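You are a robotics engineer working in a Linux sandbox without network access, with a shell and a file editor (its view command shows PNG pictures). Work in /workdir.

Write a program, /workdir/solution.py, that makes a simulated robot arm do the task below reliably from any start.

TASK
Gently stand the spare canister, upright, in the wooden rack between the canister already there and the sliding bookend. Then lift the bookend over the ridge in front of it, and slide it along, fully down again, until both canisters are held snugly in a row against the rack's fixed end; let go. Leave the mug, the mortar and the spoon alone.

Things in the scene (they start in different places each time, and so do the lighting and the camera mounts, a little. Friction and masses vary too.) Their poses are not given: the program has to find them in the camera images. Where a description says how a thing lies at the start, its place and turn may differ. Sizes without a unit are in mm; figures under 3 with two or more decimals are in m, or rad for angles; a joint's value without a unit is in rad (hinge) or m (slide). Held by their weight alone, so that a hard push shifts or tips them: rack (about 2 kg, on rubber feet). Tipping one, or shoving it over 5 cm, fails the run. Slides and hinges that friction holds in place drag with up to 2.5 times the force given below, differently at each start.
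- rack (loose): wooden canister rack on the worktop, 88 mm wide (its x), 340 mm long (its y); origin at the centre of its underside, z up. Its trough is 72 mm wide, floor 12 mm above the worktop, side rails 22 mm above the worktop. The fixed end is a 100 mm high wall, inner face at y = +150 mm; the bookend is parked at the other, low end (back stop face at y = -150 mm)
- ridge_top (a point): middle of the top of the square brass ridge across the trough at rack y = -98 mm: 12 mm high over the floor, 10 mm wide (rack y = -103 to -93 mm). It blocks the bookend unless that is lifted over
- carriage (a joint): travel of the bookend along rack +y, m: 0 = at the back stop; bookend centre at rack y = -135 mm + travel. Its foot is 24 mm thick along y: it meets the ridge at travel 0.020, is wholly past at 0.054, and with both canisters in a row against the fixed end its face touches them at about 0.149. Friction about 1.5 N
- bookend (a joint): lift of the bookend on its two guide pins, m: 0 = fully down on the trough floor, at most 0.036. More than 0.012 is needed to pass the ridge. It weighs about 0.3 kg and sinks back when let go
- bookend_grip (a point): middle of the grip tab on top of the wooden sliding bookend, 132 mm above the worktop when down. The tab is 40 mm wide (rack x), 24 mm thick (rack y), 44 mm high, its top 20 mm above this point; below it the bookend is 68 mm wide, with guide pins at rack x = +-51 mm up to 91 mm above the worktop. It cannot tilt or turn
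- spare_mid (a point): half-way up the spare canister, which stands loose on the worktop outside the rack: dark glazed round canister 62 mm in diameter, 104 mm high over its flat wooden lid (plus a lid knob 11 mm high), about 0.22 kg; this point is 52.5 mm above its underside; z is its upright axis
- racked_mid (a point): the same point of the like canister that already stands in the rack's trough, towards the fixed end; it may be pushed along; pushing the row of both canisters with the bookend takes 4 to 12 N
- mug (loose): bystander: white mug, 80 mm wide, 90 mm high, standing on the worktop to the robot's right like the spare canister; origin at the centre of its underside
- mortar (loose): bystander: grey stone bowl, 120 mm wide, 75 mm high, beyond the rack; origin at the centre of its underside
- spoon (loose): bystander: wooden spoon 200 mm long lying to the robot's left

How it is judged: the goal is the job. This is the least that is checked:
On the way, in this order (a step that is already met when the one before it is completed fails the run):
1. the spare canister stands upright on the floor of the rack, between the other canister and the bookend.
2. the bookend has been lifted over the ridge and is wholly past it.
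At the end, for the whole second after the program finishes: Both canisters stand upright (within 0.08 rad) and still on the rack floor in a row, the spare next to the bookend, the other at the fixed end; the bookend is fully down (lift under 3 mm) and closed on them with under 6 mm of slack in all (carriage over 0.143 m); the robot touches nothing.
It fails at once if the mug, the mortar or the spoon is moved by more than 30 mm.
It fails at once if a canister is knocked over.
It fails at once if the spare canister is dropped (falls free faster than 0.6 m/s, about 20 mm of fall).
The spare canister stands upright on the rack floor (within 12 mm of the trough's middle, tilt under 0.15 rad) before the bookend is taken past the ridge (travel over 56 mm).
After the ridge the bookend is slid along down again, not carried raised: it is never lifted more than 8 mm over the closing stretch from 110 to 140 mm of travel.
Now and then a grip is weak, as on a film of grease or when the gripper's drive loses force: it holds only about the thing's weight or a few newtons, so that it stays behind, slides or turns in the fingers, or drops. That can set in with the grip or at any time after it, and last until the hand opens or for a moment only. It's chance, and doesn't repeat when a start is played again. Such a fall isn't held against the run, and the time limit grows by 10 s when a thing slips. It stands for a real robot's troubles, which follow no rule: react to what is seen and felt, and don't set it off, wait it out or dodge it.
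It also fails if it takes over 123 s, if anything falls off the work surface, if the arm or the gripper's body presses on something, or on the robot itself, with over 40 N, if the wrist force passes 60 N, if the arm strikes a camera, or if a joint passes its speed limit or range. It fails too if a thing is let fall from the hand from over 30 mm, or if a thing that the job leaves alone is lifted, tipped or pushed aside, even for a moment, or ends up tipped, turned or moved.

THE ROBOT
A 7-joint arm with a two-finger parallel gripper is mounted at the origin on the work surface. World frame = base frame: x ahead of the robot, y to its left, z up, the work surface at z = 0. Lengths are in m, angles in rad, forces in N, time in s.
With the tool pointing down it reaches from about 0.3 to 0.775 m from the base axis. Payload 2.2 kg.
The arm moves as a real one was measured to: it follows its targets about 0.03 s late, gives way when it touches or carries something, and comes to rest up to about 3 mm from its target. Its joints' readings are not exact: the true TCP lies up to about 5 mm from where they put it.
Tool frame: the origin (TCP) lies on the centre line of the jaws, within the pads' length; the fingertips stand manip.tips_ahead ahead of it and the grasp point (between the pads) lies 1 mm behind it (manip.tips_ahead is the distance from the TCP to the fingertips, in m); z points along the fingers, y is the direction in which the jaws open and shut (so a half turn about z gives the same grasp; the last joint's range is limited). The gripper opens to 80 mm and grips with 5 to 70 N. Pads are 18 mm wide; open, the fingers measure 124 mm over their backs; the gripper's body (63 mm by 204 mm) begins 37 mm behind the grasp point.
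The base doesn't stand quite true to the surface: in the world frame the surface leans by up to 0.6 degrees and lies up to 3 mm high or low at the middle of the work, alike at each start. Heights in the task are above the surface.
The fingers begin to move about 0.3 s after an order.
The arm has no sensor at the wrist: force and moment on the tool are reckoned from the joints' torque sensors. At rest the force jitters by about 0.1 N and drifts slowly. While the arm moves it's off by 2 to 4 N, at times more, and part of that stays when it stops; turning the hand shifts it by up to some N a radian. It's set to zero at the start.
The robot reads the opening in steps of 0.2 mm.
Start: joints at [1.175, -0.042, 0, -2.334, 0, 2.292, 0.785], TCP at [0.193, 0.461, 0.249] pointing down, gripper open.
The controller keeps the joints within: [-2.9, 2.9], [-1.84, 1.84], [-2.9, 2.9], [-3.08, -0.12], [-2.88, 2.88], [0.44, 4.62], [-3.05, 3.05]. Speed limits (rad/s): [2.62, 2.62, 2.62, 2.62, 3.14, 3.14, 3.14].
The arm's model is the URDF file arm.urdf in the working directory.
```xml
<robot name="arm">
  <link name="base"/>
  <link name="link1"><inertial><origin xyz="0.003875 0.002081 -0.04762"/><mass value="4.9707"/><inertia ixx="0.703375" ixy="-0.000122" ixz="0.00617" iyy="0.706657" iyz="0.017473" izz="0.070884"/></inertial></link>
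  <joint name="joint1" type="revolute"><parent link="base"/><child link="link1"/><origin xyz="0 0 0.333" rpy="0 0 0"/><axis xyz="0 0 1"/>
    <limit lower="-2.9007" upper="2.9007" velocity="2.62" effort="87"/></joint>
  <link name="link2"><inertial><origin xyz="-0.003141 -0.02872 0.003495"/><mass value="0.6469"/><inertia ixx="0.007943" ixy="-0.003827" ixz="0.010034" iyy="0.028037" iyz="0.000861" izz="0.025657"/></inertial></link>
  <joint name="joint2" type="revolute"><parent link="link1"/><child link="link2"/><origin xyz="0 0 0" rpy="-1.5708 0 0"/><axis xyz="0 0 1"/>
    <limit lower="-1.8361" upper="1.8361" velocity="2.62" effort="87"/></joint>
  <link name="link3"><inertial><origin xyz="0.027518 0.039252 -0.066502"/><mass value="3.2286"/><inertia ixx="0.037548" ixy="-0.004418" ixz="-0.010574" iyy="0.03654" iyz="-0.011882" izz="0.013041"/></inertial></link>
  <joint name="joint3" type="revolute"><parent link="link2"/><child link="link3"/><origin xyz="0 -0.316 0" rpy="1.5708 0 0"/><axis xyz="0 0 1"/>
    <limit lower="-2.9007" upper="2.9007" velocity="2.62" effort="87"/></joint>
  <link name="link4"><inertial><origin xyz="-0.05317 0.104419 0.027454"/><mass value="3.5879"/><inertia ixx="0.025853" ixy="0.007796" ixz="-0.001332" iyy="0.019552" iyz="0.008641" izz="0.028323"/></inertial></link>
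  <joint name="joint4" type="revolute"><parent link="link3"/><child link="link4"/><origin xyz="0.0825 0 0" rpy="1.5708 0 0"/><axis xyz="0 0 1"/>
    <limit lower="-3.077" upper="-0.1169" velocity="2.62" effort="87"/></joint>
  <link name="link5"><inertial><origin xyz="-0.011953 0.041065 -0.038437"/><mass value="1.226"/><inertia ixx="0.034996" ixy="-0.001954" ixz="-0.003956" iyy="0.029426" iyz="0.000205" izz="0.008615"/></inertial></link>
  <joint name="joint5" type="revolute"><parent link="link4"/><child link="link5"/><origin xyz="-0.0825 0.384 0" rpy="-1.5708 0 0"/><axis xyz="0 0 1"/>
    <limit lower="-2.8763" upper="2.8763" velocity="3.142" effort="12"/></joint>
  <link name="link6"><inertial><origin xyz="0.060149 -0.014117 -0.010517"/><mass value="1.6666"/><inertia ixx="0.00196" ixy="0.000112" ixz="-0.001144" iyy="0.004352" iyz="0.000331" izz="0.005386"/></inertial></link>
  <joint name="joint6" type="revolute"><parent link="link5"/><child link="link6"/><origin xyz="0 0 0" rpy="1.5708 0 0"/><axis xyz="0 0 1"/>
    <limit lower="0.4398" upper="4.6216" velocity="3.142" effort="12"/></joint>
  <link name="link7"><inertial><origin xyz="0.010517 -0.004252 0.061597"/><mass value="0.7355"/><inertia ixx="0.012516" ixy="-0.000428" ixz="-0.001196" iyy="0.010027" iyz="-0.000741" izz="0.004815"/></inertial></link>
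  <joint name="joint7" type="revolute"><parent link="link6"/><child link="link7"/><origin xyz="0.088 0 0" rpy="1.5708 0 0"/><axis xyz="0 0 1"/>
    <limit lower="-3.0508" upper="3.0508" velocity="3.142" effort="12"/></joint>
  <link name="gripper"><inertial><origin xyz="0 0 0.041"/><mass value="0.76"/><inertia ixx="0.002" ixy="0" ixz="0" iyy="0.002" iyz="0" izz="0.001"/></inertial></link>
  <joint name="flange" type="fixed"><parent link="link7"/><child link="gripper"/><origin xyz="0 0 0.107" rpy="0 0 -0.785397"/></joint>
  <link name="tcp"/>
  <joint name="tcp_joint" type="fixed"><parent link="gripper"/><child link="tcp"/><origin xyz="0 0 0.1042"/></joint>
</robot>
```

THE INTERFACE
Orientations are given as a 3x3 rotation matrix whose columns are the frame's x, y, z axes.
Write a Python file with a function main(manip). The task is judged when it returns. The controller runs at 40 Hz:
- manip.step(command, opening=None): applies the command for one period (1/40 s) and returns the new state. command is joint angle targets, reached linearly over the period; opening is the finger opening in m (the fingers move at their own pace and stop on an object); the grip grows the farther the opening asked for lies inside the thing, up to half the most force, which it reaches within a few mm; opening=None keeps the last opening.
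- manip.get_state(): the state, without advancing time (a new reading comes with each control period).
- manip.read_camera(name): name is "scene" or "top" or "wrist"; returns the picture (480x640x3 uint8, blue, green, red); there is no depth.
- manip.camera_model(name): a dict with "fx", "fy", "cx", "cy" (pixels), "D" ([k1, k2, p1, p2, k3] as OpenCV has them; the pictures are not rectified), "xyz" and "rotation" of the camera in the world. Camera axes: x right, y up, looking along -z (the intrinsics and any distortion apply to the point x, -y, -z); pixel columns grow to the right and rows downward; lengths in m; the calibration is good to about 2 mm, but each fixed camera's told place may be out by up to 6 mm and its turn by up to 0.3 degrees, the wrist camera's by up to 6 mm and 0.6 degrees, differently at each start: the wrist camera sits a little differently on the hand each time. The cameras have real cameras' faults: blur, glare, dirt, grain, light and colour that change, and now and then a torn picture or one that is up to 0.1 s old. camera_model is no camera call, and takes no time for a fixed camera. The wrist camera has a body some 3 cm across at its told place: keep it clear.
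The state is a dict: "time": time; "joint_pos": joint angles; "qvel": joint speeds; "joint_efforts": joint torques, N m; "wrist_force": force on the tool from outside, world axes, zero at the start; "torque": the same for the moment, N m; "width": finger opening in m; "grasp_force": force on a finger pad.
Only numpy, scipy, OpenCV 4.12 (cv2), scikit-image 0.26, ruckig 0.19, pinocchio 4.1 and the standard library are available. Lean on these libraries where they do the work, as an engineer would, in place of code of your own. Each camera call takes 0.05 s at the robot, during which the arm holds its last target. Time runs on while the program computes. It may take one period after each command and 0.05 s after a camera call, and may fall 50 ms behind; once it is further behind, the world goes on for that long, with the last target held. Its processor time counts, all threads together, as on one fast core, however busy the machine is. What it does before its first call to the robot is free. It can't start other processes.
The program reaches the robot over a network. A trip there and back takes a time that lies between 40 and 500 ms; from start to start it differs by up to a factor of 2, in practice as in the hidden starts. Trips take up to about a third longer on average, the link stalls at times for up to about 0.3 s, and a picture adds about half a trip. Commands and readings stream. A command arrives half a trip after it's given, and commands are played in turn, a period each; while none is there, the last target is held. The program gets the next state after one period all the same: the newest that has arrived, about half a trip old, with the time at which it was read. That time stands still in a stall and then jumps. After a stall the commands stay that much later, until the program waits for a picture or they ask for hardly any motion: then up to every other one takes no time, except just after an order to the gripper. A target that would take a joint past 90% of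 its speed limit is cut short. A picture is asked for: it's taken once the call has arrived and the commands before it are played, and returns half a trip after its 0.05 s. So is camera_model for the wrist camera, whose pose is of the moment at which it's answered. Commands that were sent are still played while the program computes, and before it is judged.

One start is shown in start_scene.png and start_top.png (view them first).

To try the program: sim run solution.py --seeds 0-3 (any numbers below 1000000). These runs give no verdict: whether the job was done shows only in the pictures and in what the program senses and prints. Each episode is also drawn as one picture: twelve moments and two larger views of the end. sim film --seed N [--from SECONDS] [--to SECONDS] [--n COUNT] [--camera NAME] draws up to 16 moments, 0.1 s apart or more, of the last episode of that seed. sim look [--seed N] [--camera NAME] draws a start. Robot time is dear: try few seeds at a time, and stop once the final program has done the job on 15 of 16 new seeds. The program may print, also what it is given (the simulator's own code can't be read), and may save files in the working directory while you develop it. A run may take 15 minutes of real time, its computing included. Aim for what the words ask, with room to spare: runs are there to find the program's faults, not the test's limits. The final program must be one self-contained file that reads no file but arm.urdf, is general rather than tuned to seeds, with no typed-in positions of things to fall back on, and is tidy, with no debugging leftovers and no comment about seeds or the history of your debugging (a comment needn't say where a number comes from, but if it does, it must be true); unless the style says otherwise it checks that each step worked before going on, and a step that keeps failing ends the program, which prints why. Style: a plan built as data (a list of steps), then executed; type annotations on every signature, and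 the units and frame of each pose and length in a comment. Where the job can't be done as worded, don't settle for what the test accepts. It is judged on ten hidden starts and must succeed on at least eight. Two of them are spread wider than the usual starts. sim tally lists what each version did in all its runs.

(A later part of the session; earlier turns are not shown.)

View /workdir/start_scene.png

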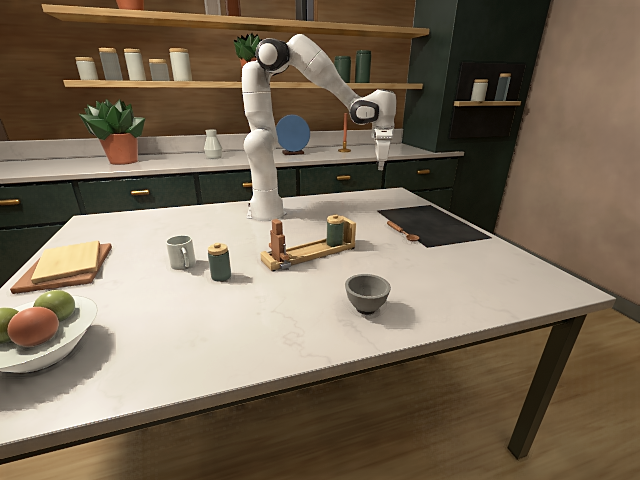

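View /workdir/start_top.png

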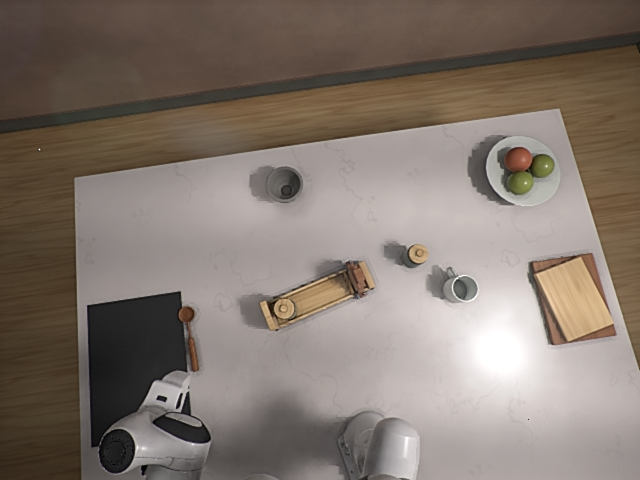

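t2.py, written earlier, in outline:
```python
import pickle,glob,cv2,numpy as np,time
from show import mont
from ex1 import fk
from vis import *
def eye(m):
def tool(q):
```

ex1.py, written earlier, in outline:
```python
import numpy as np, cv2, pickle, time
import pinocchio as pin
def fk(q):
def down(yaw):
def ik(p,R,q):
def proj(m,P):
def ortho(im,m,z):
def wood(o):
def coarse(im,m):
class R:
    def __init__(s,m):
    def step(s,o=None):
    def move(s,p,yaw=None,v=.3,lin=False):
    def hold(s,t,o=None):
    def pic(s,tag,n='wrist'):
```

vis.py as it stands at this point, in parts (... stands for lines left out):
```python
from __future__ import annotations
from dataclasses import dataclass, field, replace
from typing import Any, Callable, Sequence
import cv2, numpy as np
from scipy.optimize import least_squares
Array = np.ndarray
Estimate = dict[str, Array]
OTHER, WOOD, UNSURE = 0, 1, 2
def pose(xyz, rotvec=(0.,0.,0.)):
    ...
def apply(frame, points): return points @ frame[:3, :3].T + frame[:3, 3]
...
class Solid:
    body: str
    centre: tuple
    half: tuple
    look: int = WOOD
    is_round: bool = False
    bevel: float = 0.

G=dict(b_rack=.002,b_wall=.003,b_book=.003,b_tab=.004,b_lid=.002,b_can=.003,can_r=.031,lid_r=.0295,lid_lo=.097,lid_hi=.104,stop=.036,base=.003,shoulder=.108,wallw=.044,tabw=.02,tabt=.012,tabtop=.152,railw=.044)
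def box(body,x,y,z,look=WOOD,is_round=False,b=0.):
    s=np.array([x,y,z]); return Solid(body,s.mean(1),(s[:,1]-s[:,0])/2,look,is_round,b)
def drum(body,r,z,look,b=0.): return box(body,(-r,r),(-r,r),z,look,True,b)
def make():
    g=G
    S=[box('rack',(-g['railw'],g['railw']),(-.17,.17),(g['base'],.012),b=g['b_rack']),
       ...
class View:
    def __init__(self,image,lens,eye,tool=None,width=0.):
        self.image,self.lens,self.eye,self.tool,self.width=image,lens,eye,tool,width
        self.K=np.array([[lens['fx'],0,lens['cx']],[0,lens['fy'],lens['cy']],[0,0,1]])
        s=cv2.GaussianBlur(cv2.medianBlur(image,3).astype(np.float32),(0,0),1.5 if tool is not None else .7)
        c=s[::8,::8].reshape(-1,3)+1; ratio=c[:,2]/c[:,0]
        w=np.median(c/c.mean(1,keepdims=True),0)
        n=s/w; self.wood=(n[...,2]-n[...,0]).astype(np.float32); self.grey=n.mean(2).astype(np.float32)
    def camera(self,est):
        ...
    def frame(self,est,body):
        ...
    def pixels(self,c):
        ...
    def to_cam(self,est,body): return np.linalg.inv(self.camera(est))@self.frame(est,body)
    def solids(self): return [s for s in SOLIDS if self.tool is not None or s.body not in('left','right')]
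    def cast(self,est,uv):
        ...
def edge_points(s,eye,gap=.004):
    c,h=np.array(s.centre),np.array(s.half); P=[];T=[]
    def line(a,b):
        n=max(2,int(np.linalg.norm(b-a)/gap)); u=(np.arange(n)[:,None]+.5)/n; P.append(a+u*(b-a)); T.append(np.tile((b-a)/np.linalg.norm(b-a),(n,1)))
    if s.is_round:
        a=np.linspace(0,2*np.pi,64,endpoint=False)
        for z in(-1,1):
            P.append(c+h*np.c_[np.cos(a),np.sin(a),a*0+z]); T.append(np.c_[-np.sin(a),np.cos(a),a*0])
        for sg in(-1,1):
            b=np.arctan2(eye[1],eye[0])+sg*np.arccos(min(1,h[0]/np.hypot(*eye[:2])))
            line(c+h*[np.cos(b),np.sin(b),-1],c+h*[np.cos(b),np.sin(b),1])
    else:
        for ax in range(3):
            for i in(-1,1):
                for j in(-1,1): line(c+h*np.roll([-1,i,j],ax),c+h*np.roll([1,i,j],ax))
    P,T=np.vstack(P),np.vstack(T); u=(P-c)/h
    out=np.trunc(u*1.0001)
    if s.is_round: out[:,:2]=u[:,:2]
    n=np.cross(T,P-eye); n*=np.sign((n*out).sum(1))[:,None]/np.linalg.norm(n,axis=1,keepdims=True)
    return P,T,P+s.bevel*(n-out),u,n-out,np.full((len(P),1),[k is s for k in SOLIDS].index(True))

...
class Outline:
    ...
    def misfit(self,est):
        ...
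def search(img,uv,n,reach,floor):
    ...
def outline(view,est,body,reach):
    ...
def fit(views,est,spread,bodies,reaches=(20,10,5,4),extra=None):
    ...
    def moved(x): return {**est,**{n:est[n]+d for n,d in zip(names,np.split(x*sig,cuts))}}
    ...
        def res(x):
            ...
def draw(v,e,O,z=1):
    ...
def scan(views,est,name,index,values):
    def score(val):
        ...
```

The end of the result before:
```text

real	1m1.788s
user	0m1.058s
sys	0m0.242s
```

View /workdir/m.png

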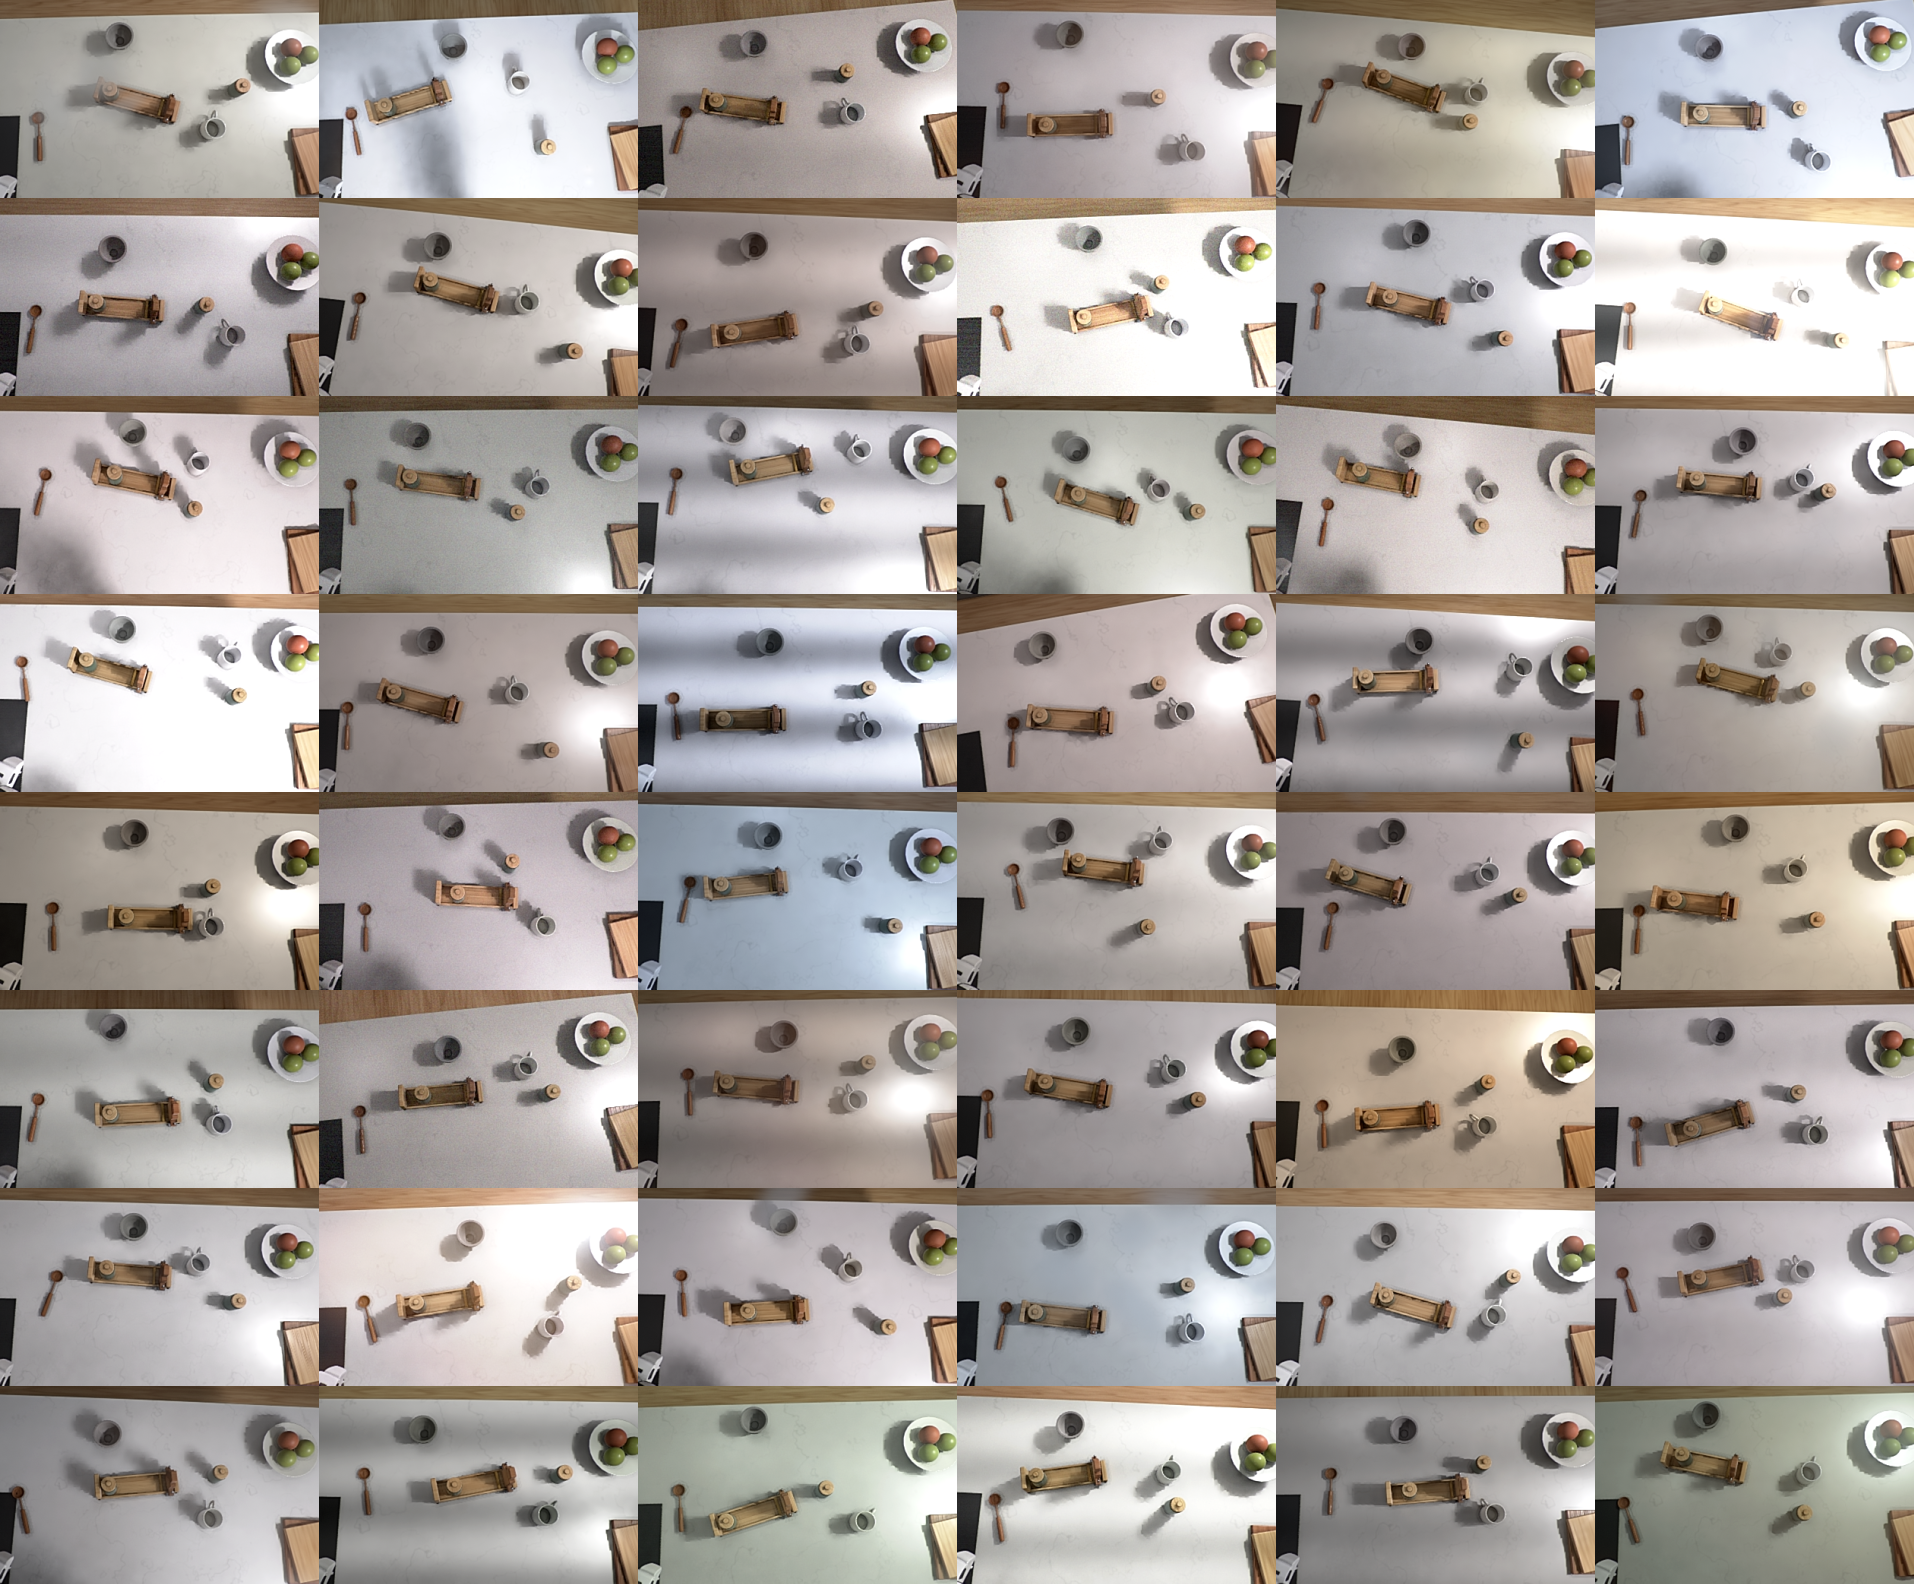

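```bash
cd /workdir; cat > coarse.py <<'E'
from vis import *
CELL=.003
GRID=np.stack(np.meshgrid(np.arange(.05,1.,CELL),np.arange(-.8,.7,CELL),indexing='ij'),-1)
def flatten(view,img,z):
    uv=view.pixels(apply(np.linalg.inv(view.eye),np.dstack([GRID,np.full(GRID.shape[:2],z)]))).astype(np.float32)
    return cv2.remap(img,uv[...,0],uv[...,1],cv2.INTER_LINEAR,borderMode=cv2.BORDER_REPLICATE)
def patch(half):
    n=int(half/CELL); return np.mgrid[-n:n+1,-n:n+1]*CELL
def contrast(img,inside,around):
    return cv2.filter2D(img,-1,(inside/inside.sum()-around/around.sum()).astype(np.float32))
def peak(score,ok):
    s=np.where(ok,score,-np.inf); k=np.unravel_index(s.argmax(),s.shape); return GRID[k],float(s[k])
def rack_gap(xy,c,yaw):
    d=(xy-c)@np.array([[np.cos(yaw),-np.sin(yaw)],[np.sin(yaw),np.cos(yaw)]]); return np.linalg.norm(np.maximum(abs(d)-[.044,.17],0),axis=-1)
def ring(grey,radius,side):
    tot=0; gx=cv2.Sobel(grey,-1,0,1)/8; gy=cv2.Sobel(grey,-1,1,0)/8
    return gx,gy
def detect(v):
    R=np.linalg.norm(GRID,axis=2); reach=(R>.28)&(R<.8)&(GRID[...,0]>.15)
    w=np.clip(v.wood/(v.grey+30)/.2,0,1).astype(np.float32)
    low=flatten(v,w,.04); x,y=patch(.21); best=[]
    for yaw in np.radians(np.arange(-90,90,4)):
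        a,b=abs(x*np.cos(yaw)+y*np.sin(yaw)),abs(y*np.cos(yaw)-x*np.sin(yaw)); ins=(a<.046)&(b<.175)
        best.append((*peak(contrast(low,ins,(a<.075)&(b<.195)&~ins),reach),yaw))
    c,rs,yaw=max(best,key=lambda t:t[1])
    gap=rack_gap(GRID,c,yaw)
    r=np.hypot(*patch(.05)); sc=contrast(flatten(v,w,.104),r<.029,(r>.033)&(r<.048))
    s,ss=peak(sc,reach&(gap>.025)); _,s2=peak(sc,reach&(gap>.025)&(np.linalg.norm(GRID-s,axis=2)>.05))
    lg=np.log(v.grey+10)
    def rim(z,rad):
        g=flatten(v,lg,z); gx=cv2.Sobel(g,-1,0,1)/8; gy=cv2.Sobel(g,-1,1,0)/8; mag=np.hypot(gx,gy)+.02
        x,y=patch(rad+.01); r=np.hypot(x,y)+1e-9; k=np.exp(-.5*((r-rad)/.002)**2); k/=k.sum()
        return cv2.filter2D(gx/mag,-1,k*x/r)+cv2.filter2D(gy/mag,-1,k*y/r)
    free=(gap>.03)&(np.linalg.norm(GRID-s,axis=2)>.06)&(R>.28)&(R<.95)&(GRID[...,0]>.15)
    sc=np.maximum(rim(.075,.061),rim(.075,.059)); ok=free&(GRID[...,0]>c[0])&(abs(GRID[...,1])<.4); mo,mos=peak(sc,ok); _,mo2=peak(sc,ok&(np.linalg.norm(GRID-mo,axis=2)>.03))
    sc=rim(.09,.034)-.5*rim(.09,.042); ok=free&(R<.85)&(GRID[...,1]<c[1])&(np.linalg.norm(GRID-mo,axis=2)>.09); m,ms=peak(sc,ok); _,m2=peak(sc,ok&(np.linalg.norm(GRID-m,axis=2)>.03))
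    return dict(c=c,yaw=yaw,s=s,m=m,mo=mo,sc=np.array([rs,ss,s2,ms,m2,mos,mo2]))
if __name__=='__main__':
    from t2 import *
    d=pickle.load(open('d/ex1_5441.pk','rb')); m=d['pics'][0][4]; ims=[]
    for i in range(48):
        im=cv2.imread(f'looks/top_{i}.png'); v=View(im,m,eye(m)); t=time.time(); r=detect(v); print(i,r['sc'],r['c'],round(r['yaw'],2),r['s'],r['m'],r['mo'],round(time.time()-t,2))
        px=lambda P:v.pixels(apply(np.linalg.inv(v.eye),P)).round().astype(np.int32); a=np.linspace(0,6.3,30)
        cv2.polylines(im,[px(apply(pose((*r['c'],.02),(0,0,r['yaw'])),np.array([[1,1,0],[1,-1,0],[-1,-1,0],[-1,1,0]])*[.044,.17,0]))],1,(0,255,0))
        for k,z,rad,col in(('s',.104,.031,(0,0,255)),('m',.09,.04,(255,0,0)),('mo',.075,.06,(255,0,255))):
            cv2.polylines(im,[px(np.c_[r[k][0]+rad*np.cos(a),r[k][1]+rad*np.sin(a),a*0+z])],1,col)
        ims.append(cv2.resize(im[120:380,150:570],None,fx=.76,fy=.76,interpolation=cv2.INTER_AREA))
    mont(ims,6)
E
python3 coarse.py
```

View /workdir/m.png

```text
0 [0.74 0.93 0.47 0.87 0.52 0.71 0.43] [0.56 0.03] -0.31 [ 0.6  -0.38] [ 0.44 -0.27] [0.82 0.1 ] 0.32
1 [0.86 0.94 0.64 0.78 0.37 0.75 0.39] [0.56 0.22] 0.24 [ 0.37 -0.31] [ 0.62 -0.23] [0.78 0.04] 0.31
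2 [0.88 0.97 0.73 0.9  0.55 0.68 0.55] [0.54 0.16] -0.17 [ 0.66 -0.25] [ 0.5  -0.28] [0.79 0.12] 0.32
3 [0.88 0.91 0.72 0.74 0.49 0.71 0.48] [0.46 0.13] -0.03 [ 0.56 -0.21] [ 0.35 -0.35] [0.83 0.13] 0.31
4 [0.87 0.87 0.7  0.82 0.49 0.7  0.43] [0.61 0.07] -0.38 [ 0.46 -0.18] [ 0.58 -0.23] [0.78 0.04] 0.31
5 [0.85 0.92 0.63 0.87 0.43 0.67 0.43] [0.5  0.07] -0.03 [ 0.52 -0.23] [ 0.31 -0.3 ] [0.78 0.13] 0.31
6 [0.9  0.97 0.71 0.75 0.52 0.74 0.52] [0.53 0.09] -0.1 [ 0.52 -0.23] [ 0.4  -0.34] [0.76 0.13] 0.3
7 [0.85 0.98 0.72 0.88 0.6  0.71 0.43] [0.59 0.03] -0.31 [ 0.34 -0.4 ] [ 0.54 -0.25] [0.77 0.11] 0.3
8 [0.9  0.91 0.72 0.84 0.61 0.77 0.51] [0.43 0.12] 0.1 [ 0.5  -0.35] [ 0.37 -0.29] [0.77 0.12] 0.3
9 [0.87 0.91 0.7  0.79 0.38 0.68 0.38] [ 0.5  -0.03] 0.17 [ 0.61 -0.23] [ 0.43 -0.29] [0.8  0.05] 0.31
10 [0.89 0.97 0.73 0.9  0.6  0.72 0.46] [0.54 0.05] -0.24 [ 0.39 -0.31] [ 0.58 -0.25] [0.82 0.02] 0.3
11 [0.72 0.68 0.54 0.55 0.43 0.73 0.39] [0.49 0.  ] -0.38 [0.52 0.42] [ 0.56 -0.26] [0.75 0.1 ] 0.3
12 [0.85 0.95 0.73 0.81 0.38 0.68 0.48] [0.63 0.04] -0.24 [ 0.5  -0.18] [ 0.69 -0.23] [0.83 0.04] 0.31
13 [0.88 0.96 0.68 0.91 0.43 0.7  0.38] [0.62 0.1 ] -0.17 [ 0.49 -0.2 ] [ 0.59 -0.3 ] [0.81 0.19] 0.31
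14 [0.85 0.95 0.73 0.96 0.36 0.57 0.43] [0.68 0.04] 0.17 [ 0.51 -0.17] [ 0.74 -0.33] [0.84 0.21] 0.3
15 [0.9  0.96 0.69 0.86 0.48 0.66 0.49] [0.54 0.02] -0.31 [ 0.49 -0.36] [ 0.58 -0.23] [0.76 0.11] 0.3
16 [0.86 0.96 0.69 0.77 0.4  0.54 0.36] [0.64 0.17] -0.24 [ 0.43 -0.22] [ 0.57 -0.27] [0.77 0.06] 0.3
17 [0.86 0.96 0.7  0.84 0.46 0.71 0.44] [0.61 0.08] -0.1 [ 0.56 -0.34] [ 0.62 -0.26] [ 0.78 -0.01] 0.32
18 [0.86 0.96 0.48 0.79 0.4  0.73 0.42] [0.66 0.14] -0.31 [ 0.54 -0.36] [ 0.7  -0.36] [0.83 0.09] 0.32
19 [0.88 0.94 0.73 0.89 0.46 0.74 0.52] [0.54 0.18] -0.31 [ 0.33 -0.31] [ 0.56 -0.21] [0.78 0.14] 0.31
20 [0.9  0.9  0.67 0.8  0.53 0.72 0.51] [0.46 0.16] -0.03 [ 0.57 -0.33] [ 0.41 -0.34] [0.77 0.06] 0.32
21 [0.89 0.94 0.73 0.81 0.48 0.69 0.59] [0.46 0.13] -0.1 [ 0.59 -0.22] [ 0.48 -0.32] [0.76 0.24] 0.32
22 [0.83 0.96 0.73 0.86 0.54 0.74 0.52] [0.62 0.1 ] -0.03 [ 0.37 -0.39] [ 0.66 -0.41] [0.77 0.  ] 0.32
23 [0.85 0.86 0.72 0.81 0.44 0.68 0.46] [0.61 0.01] -0.31 [ 0.57 -0.26] [ 0.72 -0.18] [0.83 0.12] 0.33
24 [0.89 0.95 0.69 0.81 0.47 0.76 0.49] [ 0.46 -0.02] -0.03 [ 0.57 -0.26] [ 0.42 -0.26] [0.8  0.04] 0.32
25 [0.86 0.97 0.68 0.87 0.36 0.67 0.44] [ 0.55 -0.05] -0.1 [ 0.67 -0.19] [ 0.42 -0.31] [0.83 0.05] 0.32
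26 [0.87 0.86 0.69 0.86 0.42 0.72 0.5 ] [0.59 0.15] 0.1 [ 0.41 -0.42] [ 0.64 -0.28] [0.79 0.06] 0.33
27 [0.84 0.95 0.73 0.89 0.52 0.75 0.51] [ 0.66 -0.01] -0.17 [ 0.42 -0.16] [ 0.76 -0.25] [0.81 0.17] 0.32
28 [0.85 0.95 0.72 0.89 0.55 0.74 0.53] [0.61 0.21] -0.31 [ 0.53 -0.38] [ 0.63 -0.27] [0.81 0.11] 0.32
29 [0.87 0.96 0.7  0.74 0.5  0.74 0.54] [0.52 0.18] -0.17 [ 0.44 -0.28] [ 0.64 -0.23] [0.82 0.02] 0.32
30 [0.89 0.98 0.75 0.87 0.42 0.72 0.43] [0.47 0.03] 0.03 [ 0.58 -0.27] [ 0.42 -0.29] [0.82 0.13] 0.31
31 [0.87 0.95 0.66 0.87 0.44 0.71 0.54] [0.55 0.09] 0.03 [ 0.54 -0.34] [ 0.65 -0.26] [0.72 0.07] 0.33
32 [0.86 0.72 0.63 0.78 0.57 0.67 0.44] [0.58 0.11] -0.1 [0.62 0.37] [ 0.51 -0.29] [ 0.78 -0.  ] 0.32
33 [0.85 0.98 0.78 0.78 0.48 0.74 0.52] [0.57 0.14] -0.17 [ 0.51 -0.36] [ 0.63 -0.3 ] [0.8  0.11] 0.31
34 [0.86 0.9  0.63 0.8  0.62 0.74 0.53] [0.45 0.09] 0.03 [ 0.58 -0.26] [ 0.41 -0.25] [0.72 0.07] 0.32
35 [0.88 0.96 0.76 0.79 0.55 0.73 0.41] [0.43 0.12] 0.24 [ 0.54 -0.22] [ 0.38 -0.29] [0.8  0.08] 0.32
36 [0.86 0.96 0.75 0.86 0.46 0.73 0.47] [0.62 0.06] -0.1 [ 0.49 -0.36] [ 0.65 -0.23] [0.81 0.04] 0.36
37 [0.86 0.74 0.64 0.75 0.53 0.68 0.5 ] [0.51 0.1 ] 0.1 [0.51 0.39] [ 0.4  -0.34] [ 0.78 -0.03] 0.33
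38 [0.89 0.93 0.72 0.83 0.41 0.62 0.47] [0.47 0.07] 0.03 [ 0.39 -0.39] [ 0.63 -0.28] [ 0.83 -0.  ] 0.34
39 [0.88 0.92 0.73 0.92 0.5  0.72 0.41] [0.45 0.16] -0.1 [ 0.56 -0.33] [ 0.38 -0.35] [0.79 0.13] 0.34
40 [0.9  0.94 0.71 0.85 0.61 0.69 0.45] [0.49 0.03] -0.31 [ 0.59 -0.36] [ 0.44 -0.29] [0.77 0.15] 0.33
41 [0.86 0.95 0.73 0.76 0.43 0.73 0.54] [0.61 0.07] 0.17 [ 0.52 -0.17] [ 0.62 -0.26] [0.77 0.15] 0.33
42 [0.86 0.95 0.8  0.79 0.36 0.67 0.49] [0.57 0.03] 0.03 [ 0.6  -0.29] [ 0.42 -0.26] [0.78 0.15] 0.33
43 [0.89 0.97 0.74 0.8  0.48 0.74 0.42] [ 0.57 -0.05] 0.17 [ 0.6  -0.39] [ 0.43 -0.32] [0.79 0.17] 0.34
44 [0.88 0.96 0.74 0.88 0.43 0.71 0.43] [0.46 0.12] 0.31 [ 0.54 -0.16] [ 0.41 -0.31] [0.83 0.12] 0.36
45 [0.85 0.98 0.74 0.72 0.43 0.75 0.6 ] [0.61 0.15] 0.1 [ 0.47 -0.28] [ 0.61 -0.27] [0.81 0.12] 0.34
46 [0.87 0.9  0.74 0.85 0.49 0.7  0.57] [ 0.54 -0.03] 0.03 [ 0.64 -0.24] [ 0.44 -0.28] [0.79 0.07] 0.35
47 [0.81 0.87 0.78 0.79 0.51 0.74 0.49] [0.66 0.15] -0.24 [ 0.44 -0.24] [ 0.61 -0.28] [0.85 0.14] 0.34
```

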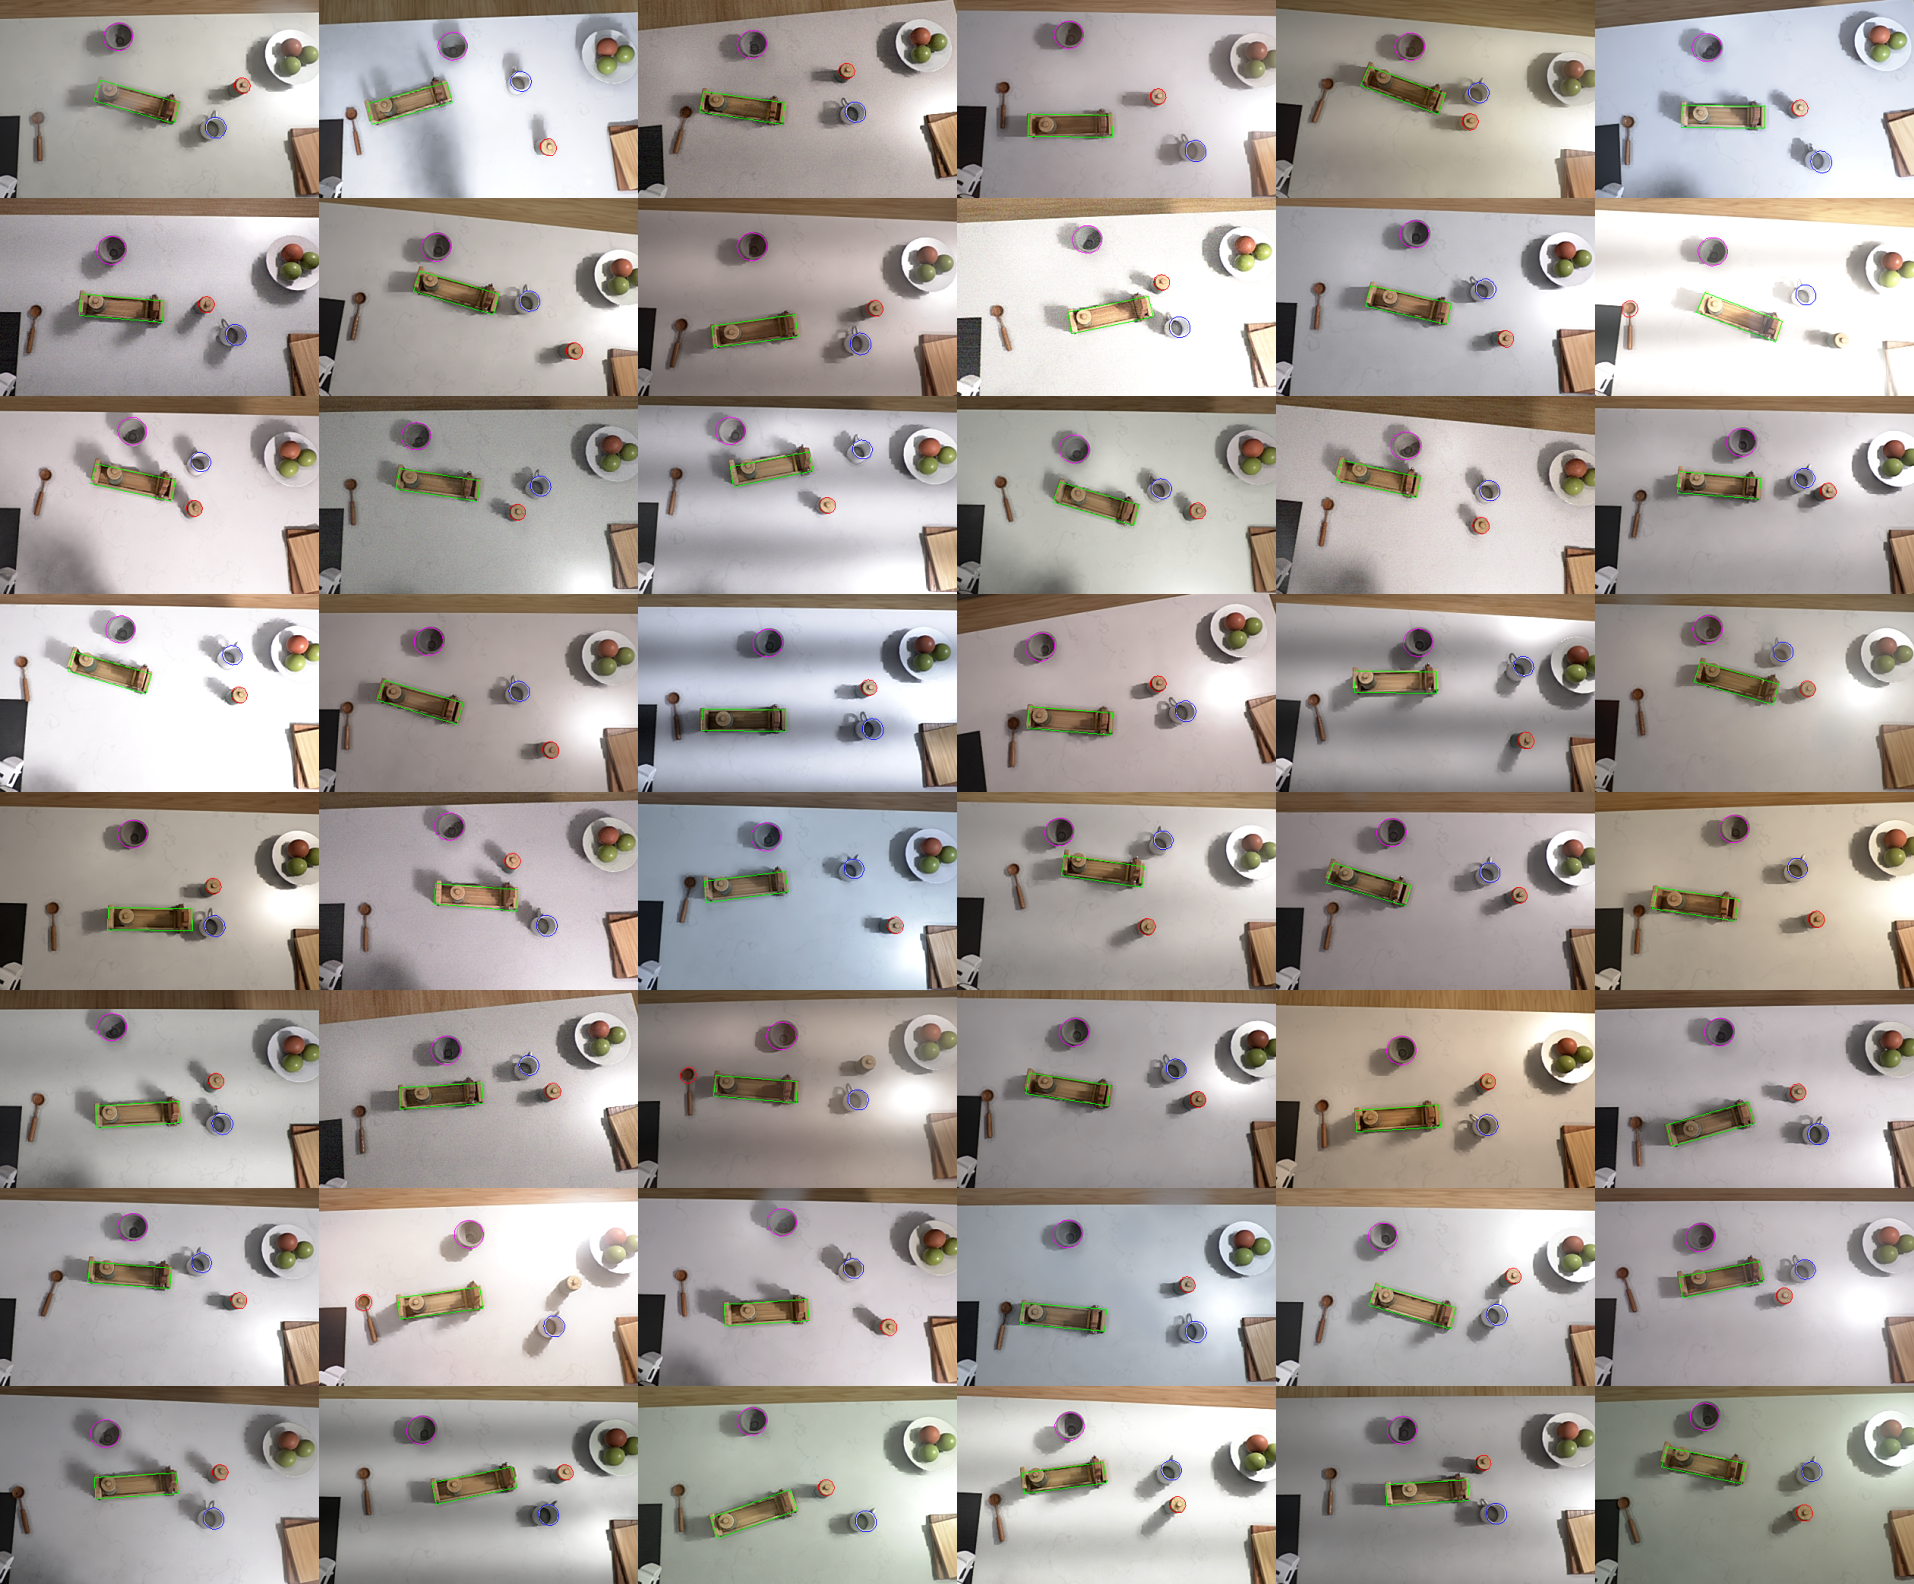

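```bash
cd /workdir; python3 - <<'E'
s=open('vis.py').read()
s=s.replace("G=dict(b_rack=.002,b_wall=.003,b_book=.003,b_tab=.004,b_lid=.002,b_can=.003,can_r=.031,lid_r=.0295,lid_lo=.097,lid_hi=.104,stop=.036,base=.003","G=dict(b_rack=.003,b_wall=.005,b_book=.004,b_tab=.007,b_lid=.003,b_can=.004,can_r=.031,lid_r=.0288,lid_lo=.091,lid_hi=.104,stop=.034,base=.004")
s=s.replace("w=np.median(c/c.mean(1,keepdims=True),0)\n        n=s/w; self.wood=(n[...,2]-n[...,0]).astype(np.float32); self.grey=n.mean(2).astype(np.float32)","w=float(np.percentile(ratio,30))**.5\n        self.wood=s[...,2]/w-s[...,0]*w; self.grey=s.mean(2)")
s=s[:s.index("def scan")]+'''
def likeliest(views,cands):
    uv=np.mgrid[5:640:10,5:480:10].reshape(2,-1).T.astype(float)
    W=[v.wood[5::10,5::10].T.ravel() for v in views]; W=[np.clip(w/np.percentile(w,97)-.35,-.35,.35) for w in W]
    return max(cands,key=lambda e:sum(w[v.cast(e,uv)[0]==WOOD].sum() for v,w in zip(views,W)))
def shifted(e,name,d): return {**e,name:e[name]+d}
def report(e,O):
    for b in['rack','bookend','racked','spare']:
        oo=[o for o in O if o.body==b]
        if oo:
            g=np.concatenate([o.found&(abs(o.misfit(e))<2.5) for o in oo]); print('  ',b,len(g),round(g.mean(),2),np.round(e[b]*1e3,1),end=';')
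    print(' mount',np.round(e['mount']*1e3,1))
'''
s=s.replace("np.full((len(P),1),[k is s for k in SOLIDS].index(True))","np.full((len(P),1),[k is s for k in SOLIDS].index(True))")
open('vis.py','w').write(s)
s=open('coarse.py').read()
s=s.replace("s,ss=peak(sc,reach&(gap>.025)); _,s2=peak(sc,reach&(gap>.025)&","reach=reach&(GRID[...,1]<c[1]); s,ss=peak(sc,reach&(gap>.025)); _,s2=peak(sc,reach&(gap>.025)&")
open('coarse.py','w').write(s)
E
cat > ex2.py <<'E'
import sys; sys.path.insert(0,'/workdir')
from ex1 import R,fk,DT
from t2 import eye,tool
from coarse import *
import pickle
B=['rack','bookend','racked','spare']
def main(manip):
    r=R(manip); wm=manip.camera_model('wrist'); q0=manip.get_state()['joint_pos']; he=np.linalg.inv(tool(q0))@eye(wm); E={}
    def view(tag):
        r.pic(tag); _,_,im,s,_=r.pics[-1]; return View(im,wm,he,tool(s['joint_pos']),s['width'])
    try:
        r.pic('top','top'); _,_,im,_,m=r.pics[0]; d=detect(View(im,m,eye(m))); a=d['yaw']
        e=dict(rack=np.r_[d['c'],0.003,a,0,0],bookend=np.array([.012,0]),racked=np.array([0,.1]),spare=np.r_[d['s'],0.003,0,0],mount=np.zeros(6),hand=np.zeros(3),bloom=np.zeros(1))
        def at(x,y,z): return apply(v.frame(e,'rack'),np.array([x,y,z]))
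        v=View(im,m,eye(m))
        r.move(at(0,.018,.30),a,v=.5); v1=view('r1')
        ey=np.array([-np.sin(a),np.cos(a),0,0,0,0])
        e=likeliest([v1],[shifted(e,'rack',ey*k) for k in np.arange(-.03,.031,.006)])
        e,O=fit([v1],e,dict(rack=[.01,.01,.004,.05,0,0]),['rack'],(20,10,5))
        e=likeliest([v1],[{**e,'racked':np.array([0,k])} for k in np.arange(.05,.121,.007)])
        e=likeliest([v1],[{**e,'bookend':np.array([k,0])} for k in np.arange(0,.021,.004)])
        r.move(at(0,-.06,.27),a+np.pi/2); v2=view('r2')
        r.move(at(0,.09,.25),a+np.pi/2); v3=view('r3')
        sp=dict(rack=[.01,.01,.005,.05,.007,.007],bookend=[.005,0],racked=[.003,.01],mount=[.004,.004,0]+[.006]*3,hand=[.003]*3)
        e,O=fit([v1,v2,v3],e,sp,B[:3],(20,10,5,4)); report(e,O); E['rack']=e
        r.move(at(-.13,0,.25)); r.hold(.1,0.); r.move(at(-.13,0,.025)); r.hold(.6); f0=r.s['wrist_force'][2]; r.tag='touch'
        while r.s['wrist_force'][2]-f0<8 and r.p[2]>-.005: r.move(r.p-[0,0,.0005],v=.005,lin=True)
        r.hold(1.); r.tag=''; r.move(r.p+[0,0,.1]); r.hold(.1,.08); r.move(r.p+[0,0,.12])
        r.move(np.r_[d['s'],.2],a+np.pi/2,v=.5); v=view('s1')
        e,O=fit([v],e,dict(spare=[.01,.01,.005,0,0]),['spare'],(30,15,6,4)); report(e,O); E['s1']=e
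        g=e['spare'][:3]+[0,0,.09]
        r.move(g,v=.2); view('pregrasp'); r.tag='close'; r.hold(1.5,.052); r.tag=''; view('grasped')
        r.tag='lift'; r.move(g+[0,0,.048]); r.tag=''; view('lifted'); r.move(g+[0,0,.15]); y=e['racked'][1]-.08
        r.tag='carry'; r.move(at(0,y,.24)); r.move(at(0,y,.138)); r.tag=''; view('over')
        r.move(at(0,y,.108)); r.hold(.6); r.tag='place'; f0=r.s['wrist_force'][2]
        while r.s['wrist_force'][2]-f0<5 and r.p[2]>.09: r.move(r.p-[0,0,.0005],v=.006,lin=True)
        r.hold(.8); r.tag=''; view('placed'); r.tag='open'; r.hold(1.2,.08); r.tag=''; r.move(at(0,y,.21)); view('after')
        yb=-.135+e['bookend'][0]
        r.move(at(0,yb,.21),a); v=view('b1'); E['b1']=e
        e,O=fit([v],e,dict(rack=[.002,.002,.002,.005,0,0],bookend=[.003,0]),B[:2],(10,5,4)); report(e,O); yb=-.135+e['bookend'][0]; a=e['rack'][3]
        r.hold(.1,.05); r.move(at(0,yb,.141),a,v=.15); view('b2'); r.tag='bclose'; r.hold(1.5,.012); r.tag=''; view('b3')
        r.tag='blift'; r.move(at(0,yb,.165),v=.06); r.hold(.5); r.tag=''; view('b4')
        r.tag='bover'; r.move(at(0,-.068,.165),v=.05); r.hold(.5); r.tag='bdown'; r.move(at(0,-.068,.147),v=.06); r.move(at(0,-.068,.139),v=.006,lin=True); r.hold(.6); r.tag=''; view('b5')
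        r.move(at(0,-.068,.141)); r.tag='push'; r.move(at(0,0.,.141),v=.04,lin=True); r.move(at(0,.021,.141),v=.01,lin=True); r.hold(.8); r.tag=''; view('b6')
        r.hold(1.2,.04); r.move(at(0,.021,.22)); r.hold(.1,.08); r.move(at(0,.03,.28)); view('end')
    finally:
        pickle.dump(dict(pics=r.pics,log=r.log,wm=wm,q0=q0,E=E),open(f'd/ex2_{int(d["c"][0]*1e4)}.pk','wb'))
E
sim run ex2.py --seeds 2-3; ls d
```

```text
seed 2: ran (66.23 s, 1.38 s of it while the program computed)
  peaks (forces smoothed over 0.04 s; joint_speed as a share of its limit): {'wrist_N': 14.99, 'joint_speed': 0.62}
  printed:
    top 1.1 err [-0.1 -0.4 -0.5] F [ 0.  -0.5  0.3] 0.080496 0.0
    r1 4.03 err [-0.  -0.3 -0.9] F [-2.2 -1.5  0.5] 0.080496 0.0
    r2 6.76 err [ 0.6 -0.5 -1. ] F [ 0.6  0.4 -0.3] 0.080496 0.0
    r3 8.56 err [ 0.7 -0.5 -1.3] F [-0.4 -0.2 -0.5] 0.080496 0.0
       rack 496 0.99 [ 544.8  161.3    2.6 -241.6   -4.7    3.6];   bookend 54 0.85 [17.9  0. ];   racked 101 0.87 [  0.9 105.8]; mount [ 4.4  0.1  0.   3.8 -0.2 -7.5]
    s1 22.52 err [ 0.1 -0.4 -0.8] F [-0.4  0.6 -0.2] 0.080028 0.0
       spare 68 1.0 [ 638.7 -268.     3.5    0.     0. ]; mount [ 4.4  0.1  0.   3.8 -0.2 -7.5]
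    pregrasp 24.49 err [ 0.3 -0.4 -0.9] F [0.5 0.  1.1] 0.080028 0.0
    grasped 26.93 err [ 0.2 -0.4 -0.9] F [ 0.1 -0.7  1. ] 0.061308 34.99974489212036
    lifted 28.23 err [ 0.  -0.3 -2. ] F [ 0.1 -0.  -2.3] 0.061308 35.000004172325134
    over 33.2 err [-0.5 -0.5 -1.4] F [-0.7 -0.9 -3. ] 0.061308 35.00014543533325
    placed 38.16 err [-0.9 -0.6  2.5] F [-1.4 -0.7  6.5] 0.061308 34.99513506889343
    after 40.94 err [-0.1 -0.5 -0.9] F [-0.7  0.3 -0.4] 0.080028 0.0
    b1 43.45 err [ 0.2  0.1 -0.9] F [-1.9 -0.8 -0.5] 0.080028 0.0
       rack 187 0.92 [ 544.3  160.7    1.7 -239.3   -4.7    3.6];   bookend 10 0.9 [16.4  0. ]; mount [ 4.4  0.1  0.   3.8 -0.2 -7.5]
    b2 45.33 err [-0.2  0.  -1.2] F [-2.1 -1.4  1.2] 0.050076 0.0
    b3 47.69 err [-0.2  0.  -1.1] F [-1.7 -0.5  0.6] 0.023868 35.00058352947235
    b4 49.93 err [-0.3 -0.  -2.4] F [-0.9  0.2 -4.8] 0.023868 35.006067752838135
    b5 55.77 err [-0.4 -2.   0.9] F [-3.2 -3.1  3.4] 0.023868 35.0023627281189
    b6 61.47 err [-1.  -5.6 -0.7] F [-4.9 -9.9  0.2] 0.023868 34.98630344867706
    end 64.71 err [ 0.2  0.  -0.9] F [-2.2 -1.2 -0.3] 0.080028 0.0
seed 3: ran (64.28 s, 1.4 s of it while the program computed)
  peaks (forces smoothed over 0.04 s; joint_speed as a share of its limit): {'wrist_N': 22.9, 'joint_speed': 0.99}
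  printed:
    top 0.99 err [-0.1 -0.4 -0.5] F [ 0.4 -0.5 -0.9] 0.080496 0.0
    r1 3.64 err [-0.1 -0.3 -0.8] F [-0.9 -2.3 -1.5] 0.080496 0.0
    r2 6.38 err [ 0.7 -0.4 -0.8] F [-0.6  1.5 -1.3] 0.080496 0.0
    r3 8.17 err [ 0.3 -0.7 -0.9] F [-0.7 -0.4 -1.3] 0.080496 0.0
       rack 485 1.0 [440.9 148.8   5.   50.9  -4.8  -0.8];   bookend 66 0.88 [11.2  0. ];   racked 131 0.87 [-1.9 93.3]; mount [ 0.   0.7  0.   3.5  3.8 -1.6]
    s1 22.32 err [ 0.5 -0.5 -0.9] F [-1.   0.3 -1.3] 0.080028 0.0
       spare 67 1.0 [ 555.5 -193.7    5.9    0.     0. ]; mount [ 0.   0.7  0.   3.5  3.8 -1.6]
    pregrasp 24.21 err [ 0.1 -1.  -0.7] F [-1.7  0.4 -0. ] 0.080028 0.0
    grasped 26.59 err [ 0.1 -1.  -0.8] F [-1.5  0.6 -0.3] 0.061073999999999996 34.998820839682594
    lifted 27.91 err [-0.2 -0.9 -1.7] F [-0.8 -1.7 -3.6] 0.061073999999999996 34.99845901387744
    over 32.42 err [ 0.2 -0.4 -1.8] F [-0.7  0.5 -3.5] 0.061073999999999996 34.91868808865547
    placed 36.23 err [-0.3 -0.2  2.5] F [-1.4  0.6  4.6] 0.061308 34.99618895351887
    after 38.9 err [ 0.2 -0.8 -1.1] F [-0.   0.  -0.3] 0.080028 0.0
    b1 41.38 err [ 0.3  0.1 -0.9] F [ 0.2 -1.  -1.1] 0.080028 0.0
       rack 174 0.83 [438.4 149.4   5.6  42.2  -4.8  -0.8];   bookend 10 1.0 [9.5 0. ]; mount [ 0.   0.7  0.   3.5  3.8 -1.6]
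    b2 43.33 err [-0.3  0.1 -1.1] F [ 0.1 -1.7  0. ] 0.050076 0.0
    b3 45.7 err [-0.3  0.4 -1.1] F [-0.2 -0.6 -0.2] 0.023868 35.000953674316406
    b4 47.87 err [-0.3  0.4 -2.3] F [ 1.5 -0.6 -5.6] 0.023868 35.00348746776581
    b5 53.9 err [ 0.1 -3.4  1. ] F [-1.1 -6.   2.4] 0.023868 34.99285161495209
    b6 59.58 err [ 0.2 -4.8 -0.7] F [ 1.2 -8.9 -1.7] 0.023868 34.9781334400177
    end 62.76 err [ 0.3 -0.  -1.1] F [-1.1 -2.3 -0.6] 0.080028 0.0
seed 2 drawn, picture: /workdir/pics/film_7_2.png
seed 3 drawn, picture: /workdir/pics/film_7_3.png
2 run
ex0_1799213576074.pk
ex0_1799213576124.pk
ex1_5441.pk
ex1_5505.pk
ex1_5686.pk
ex2_4400.pk
ex2_5480.pk
fit1.pk
```

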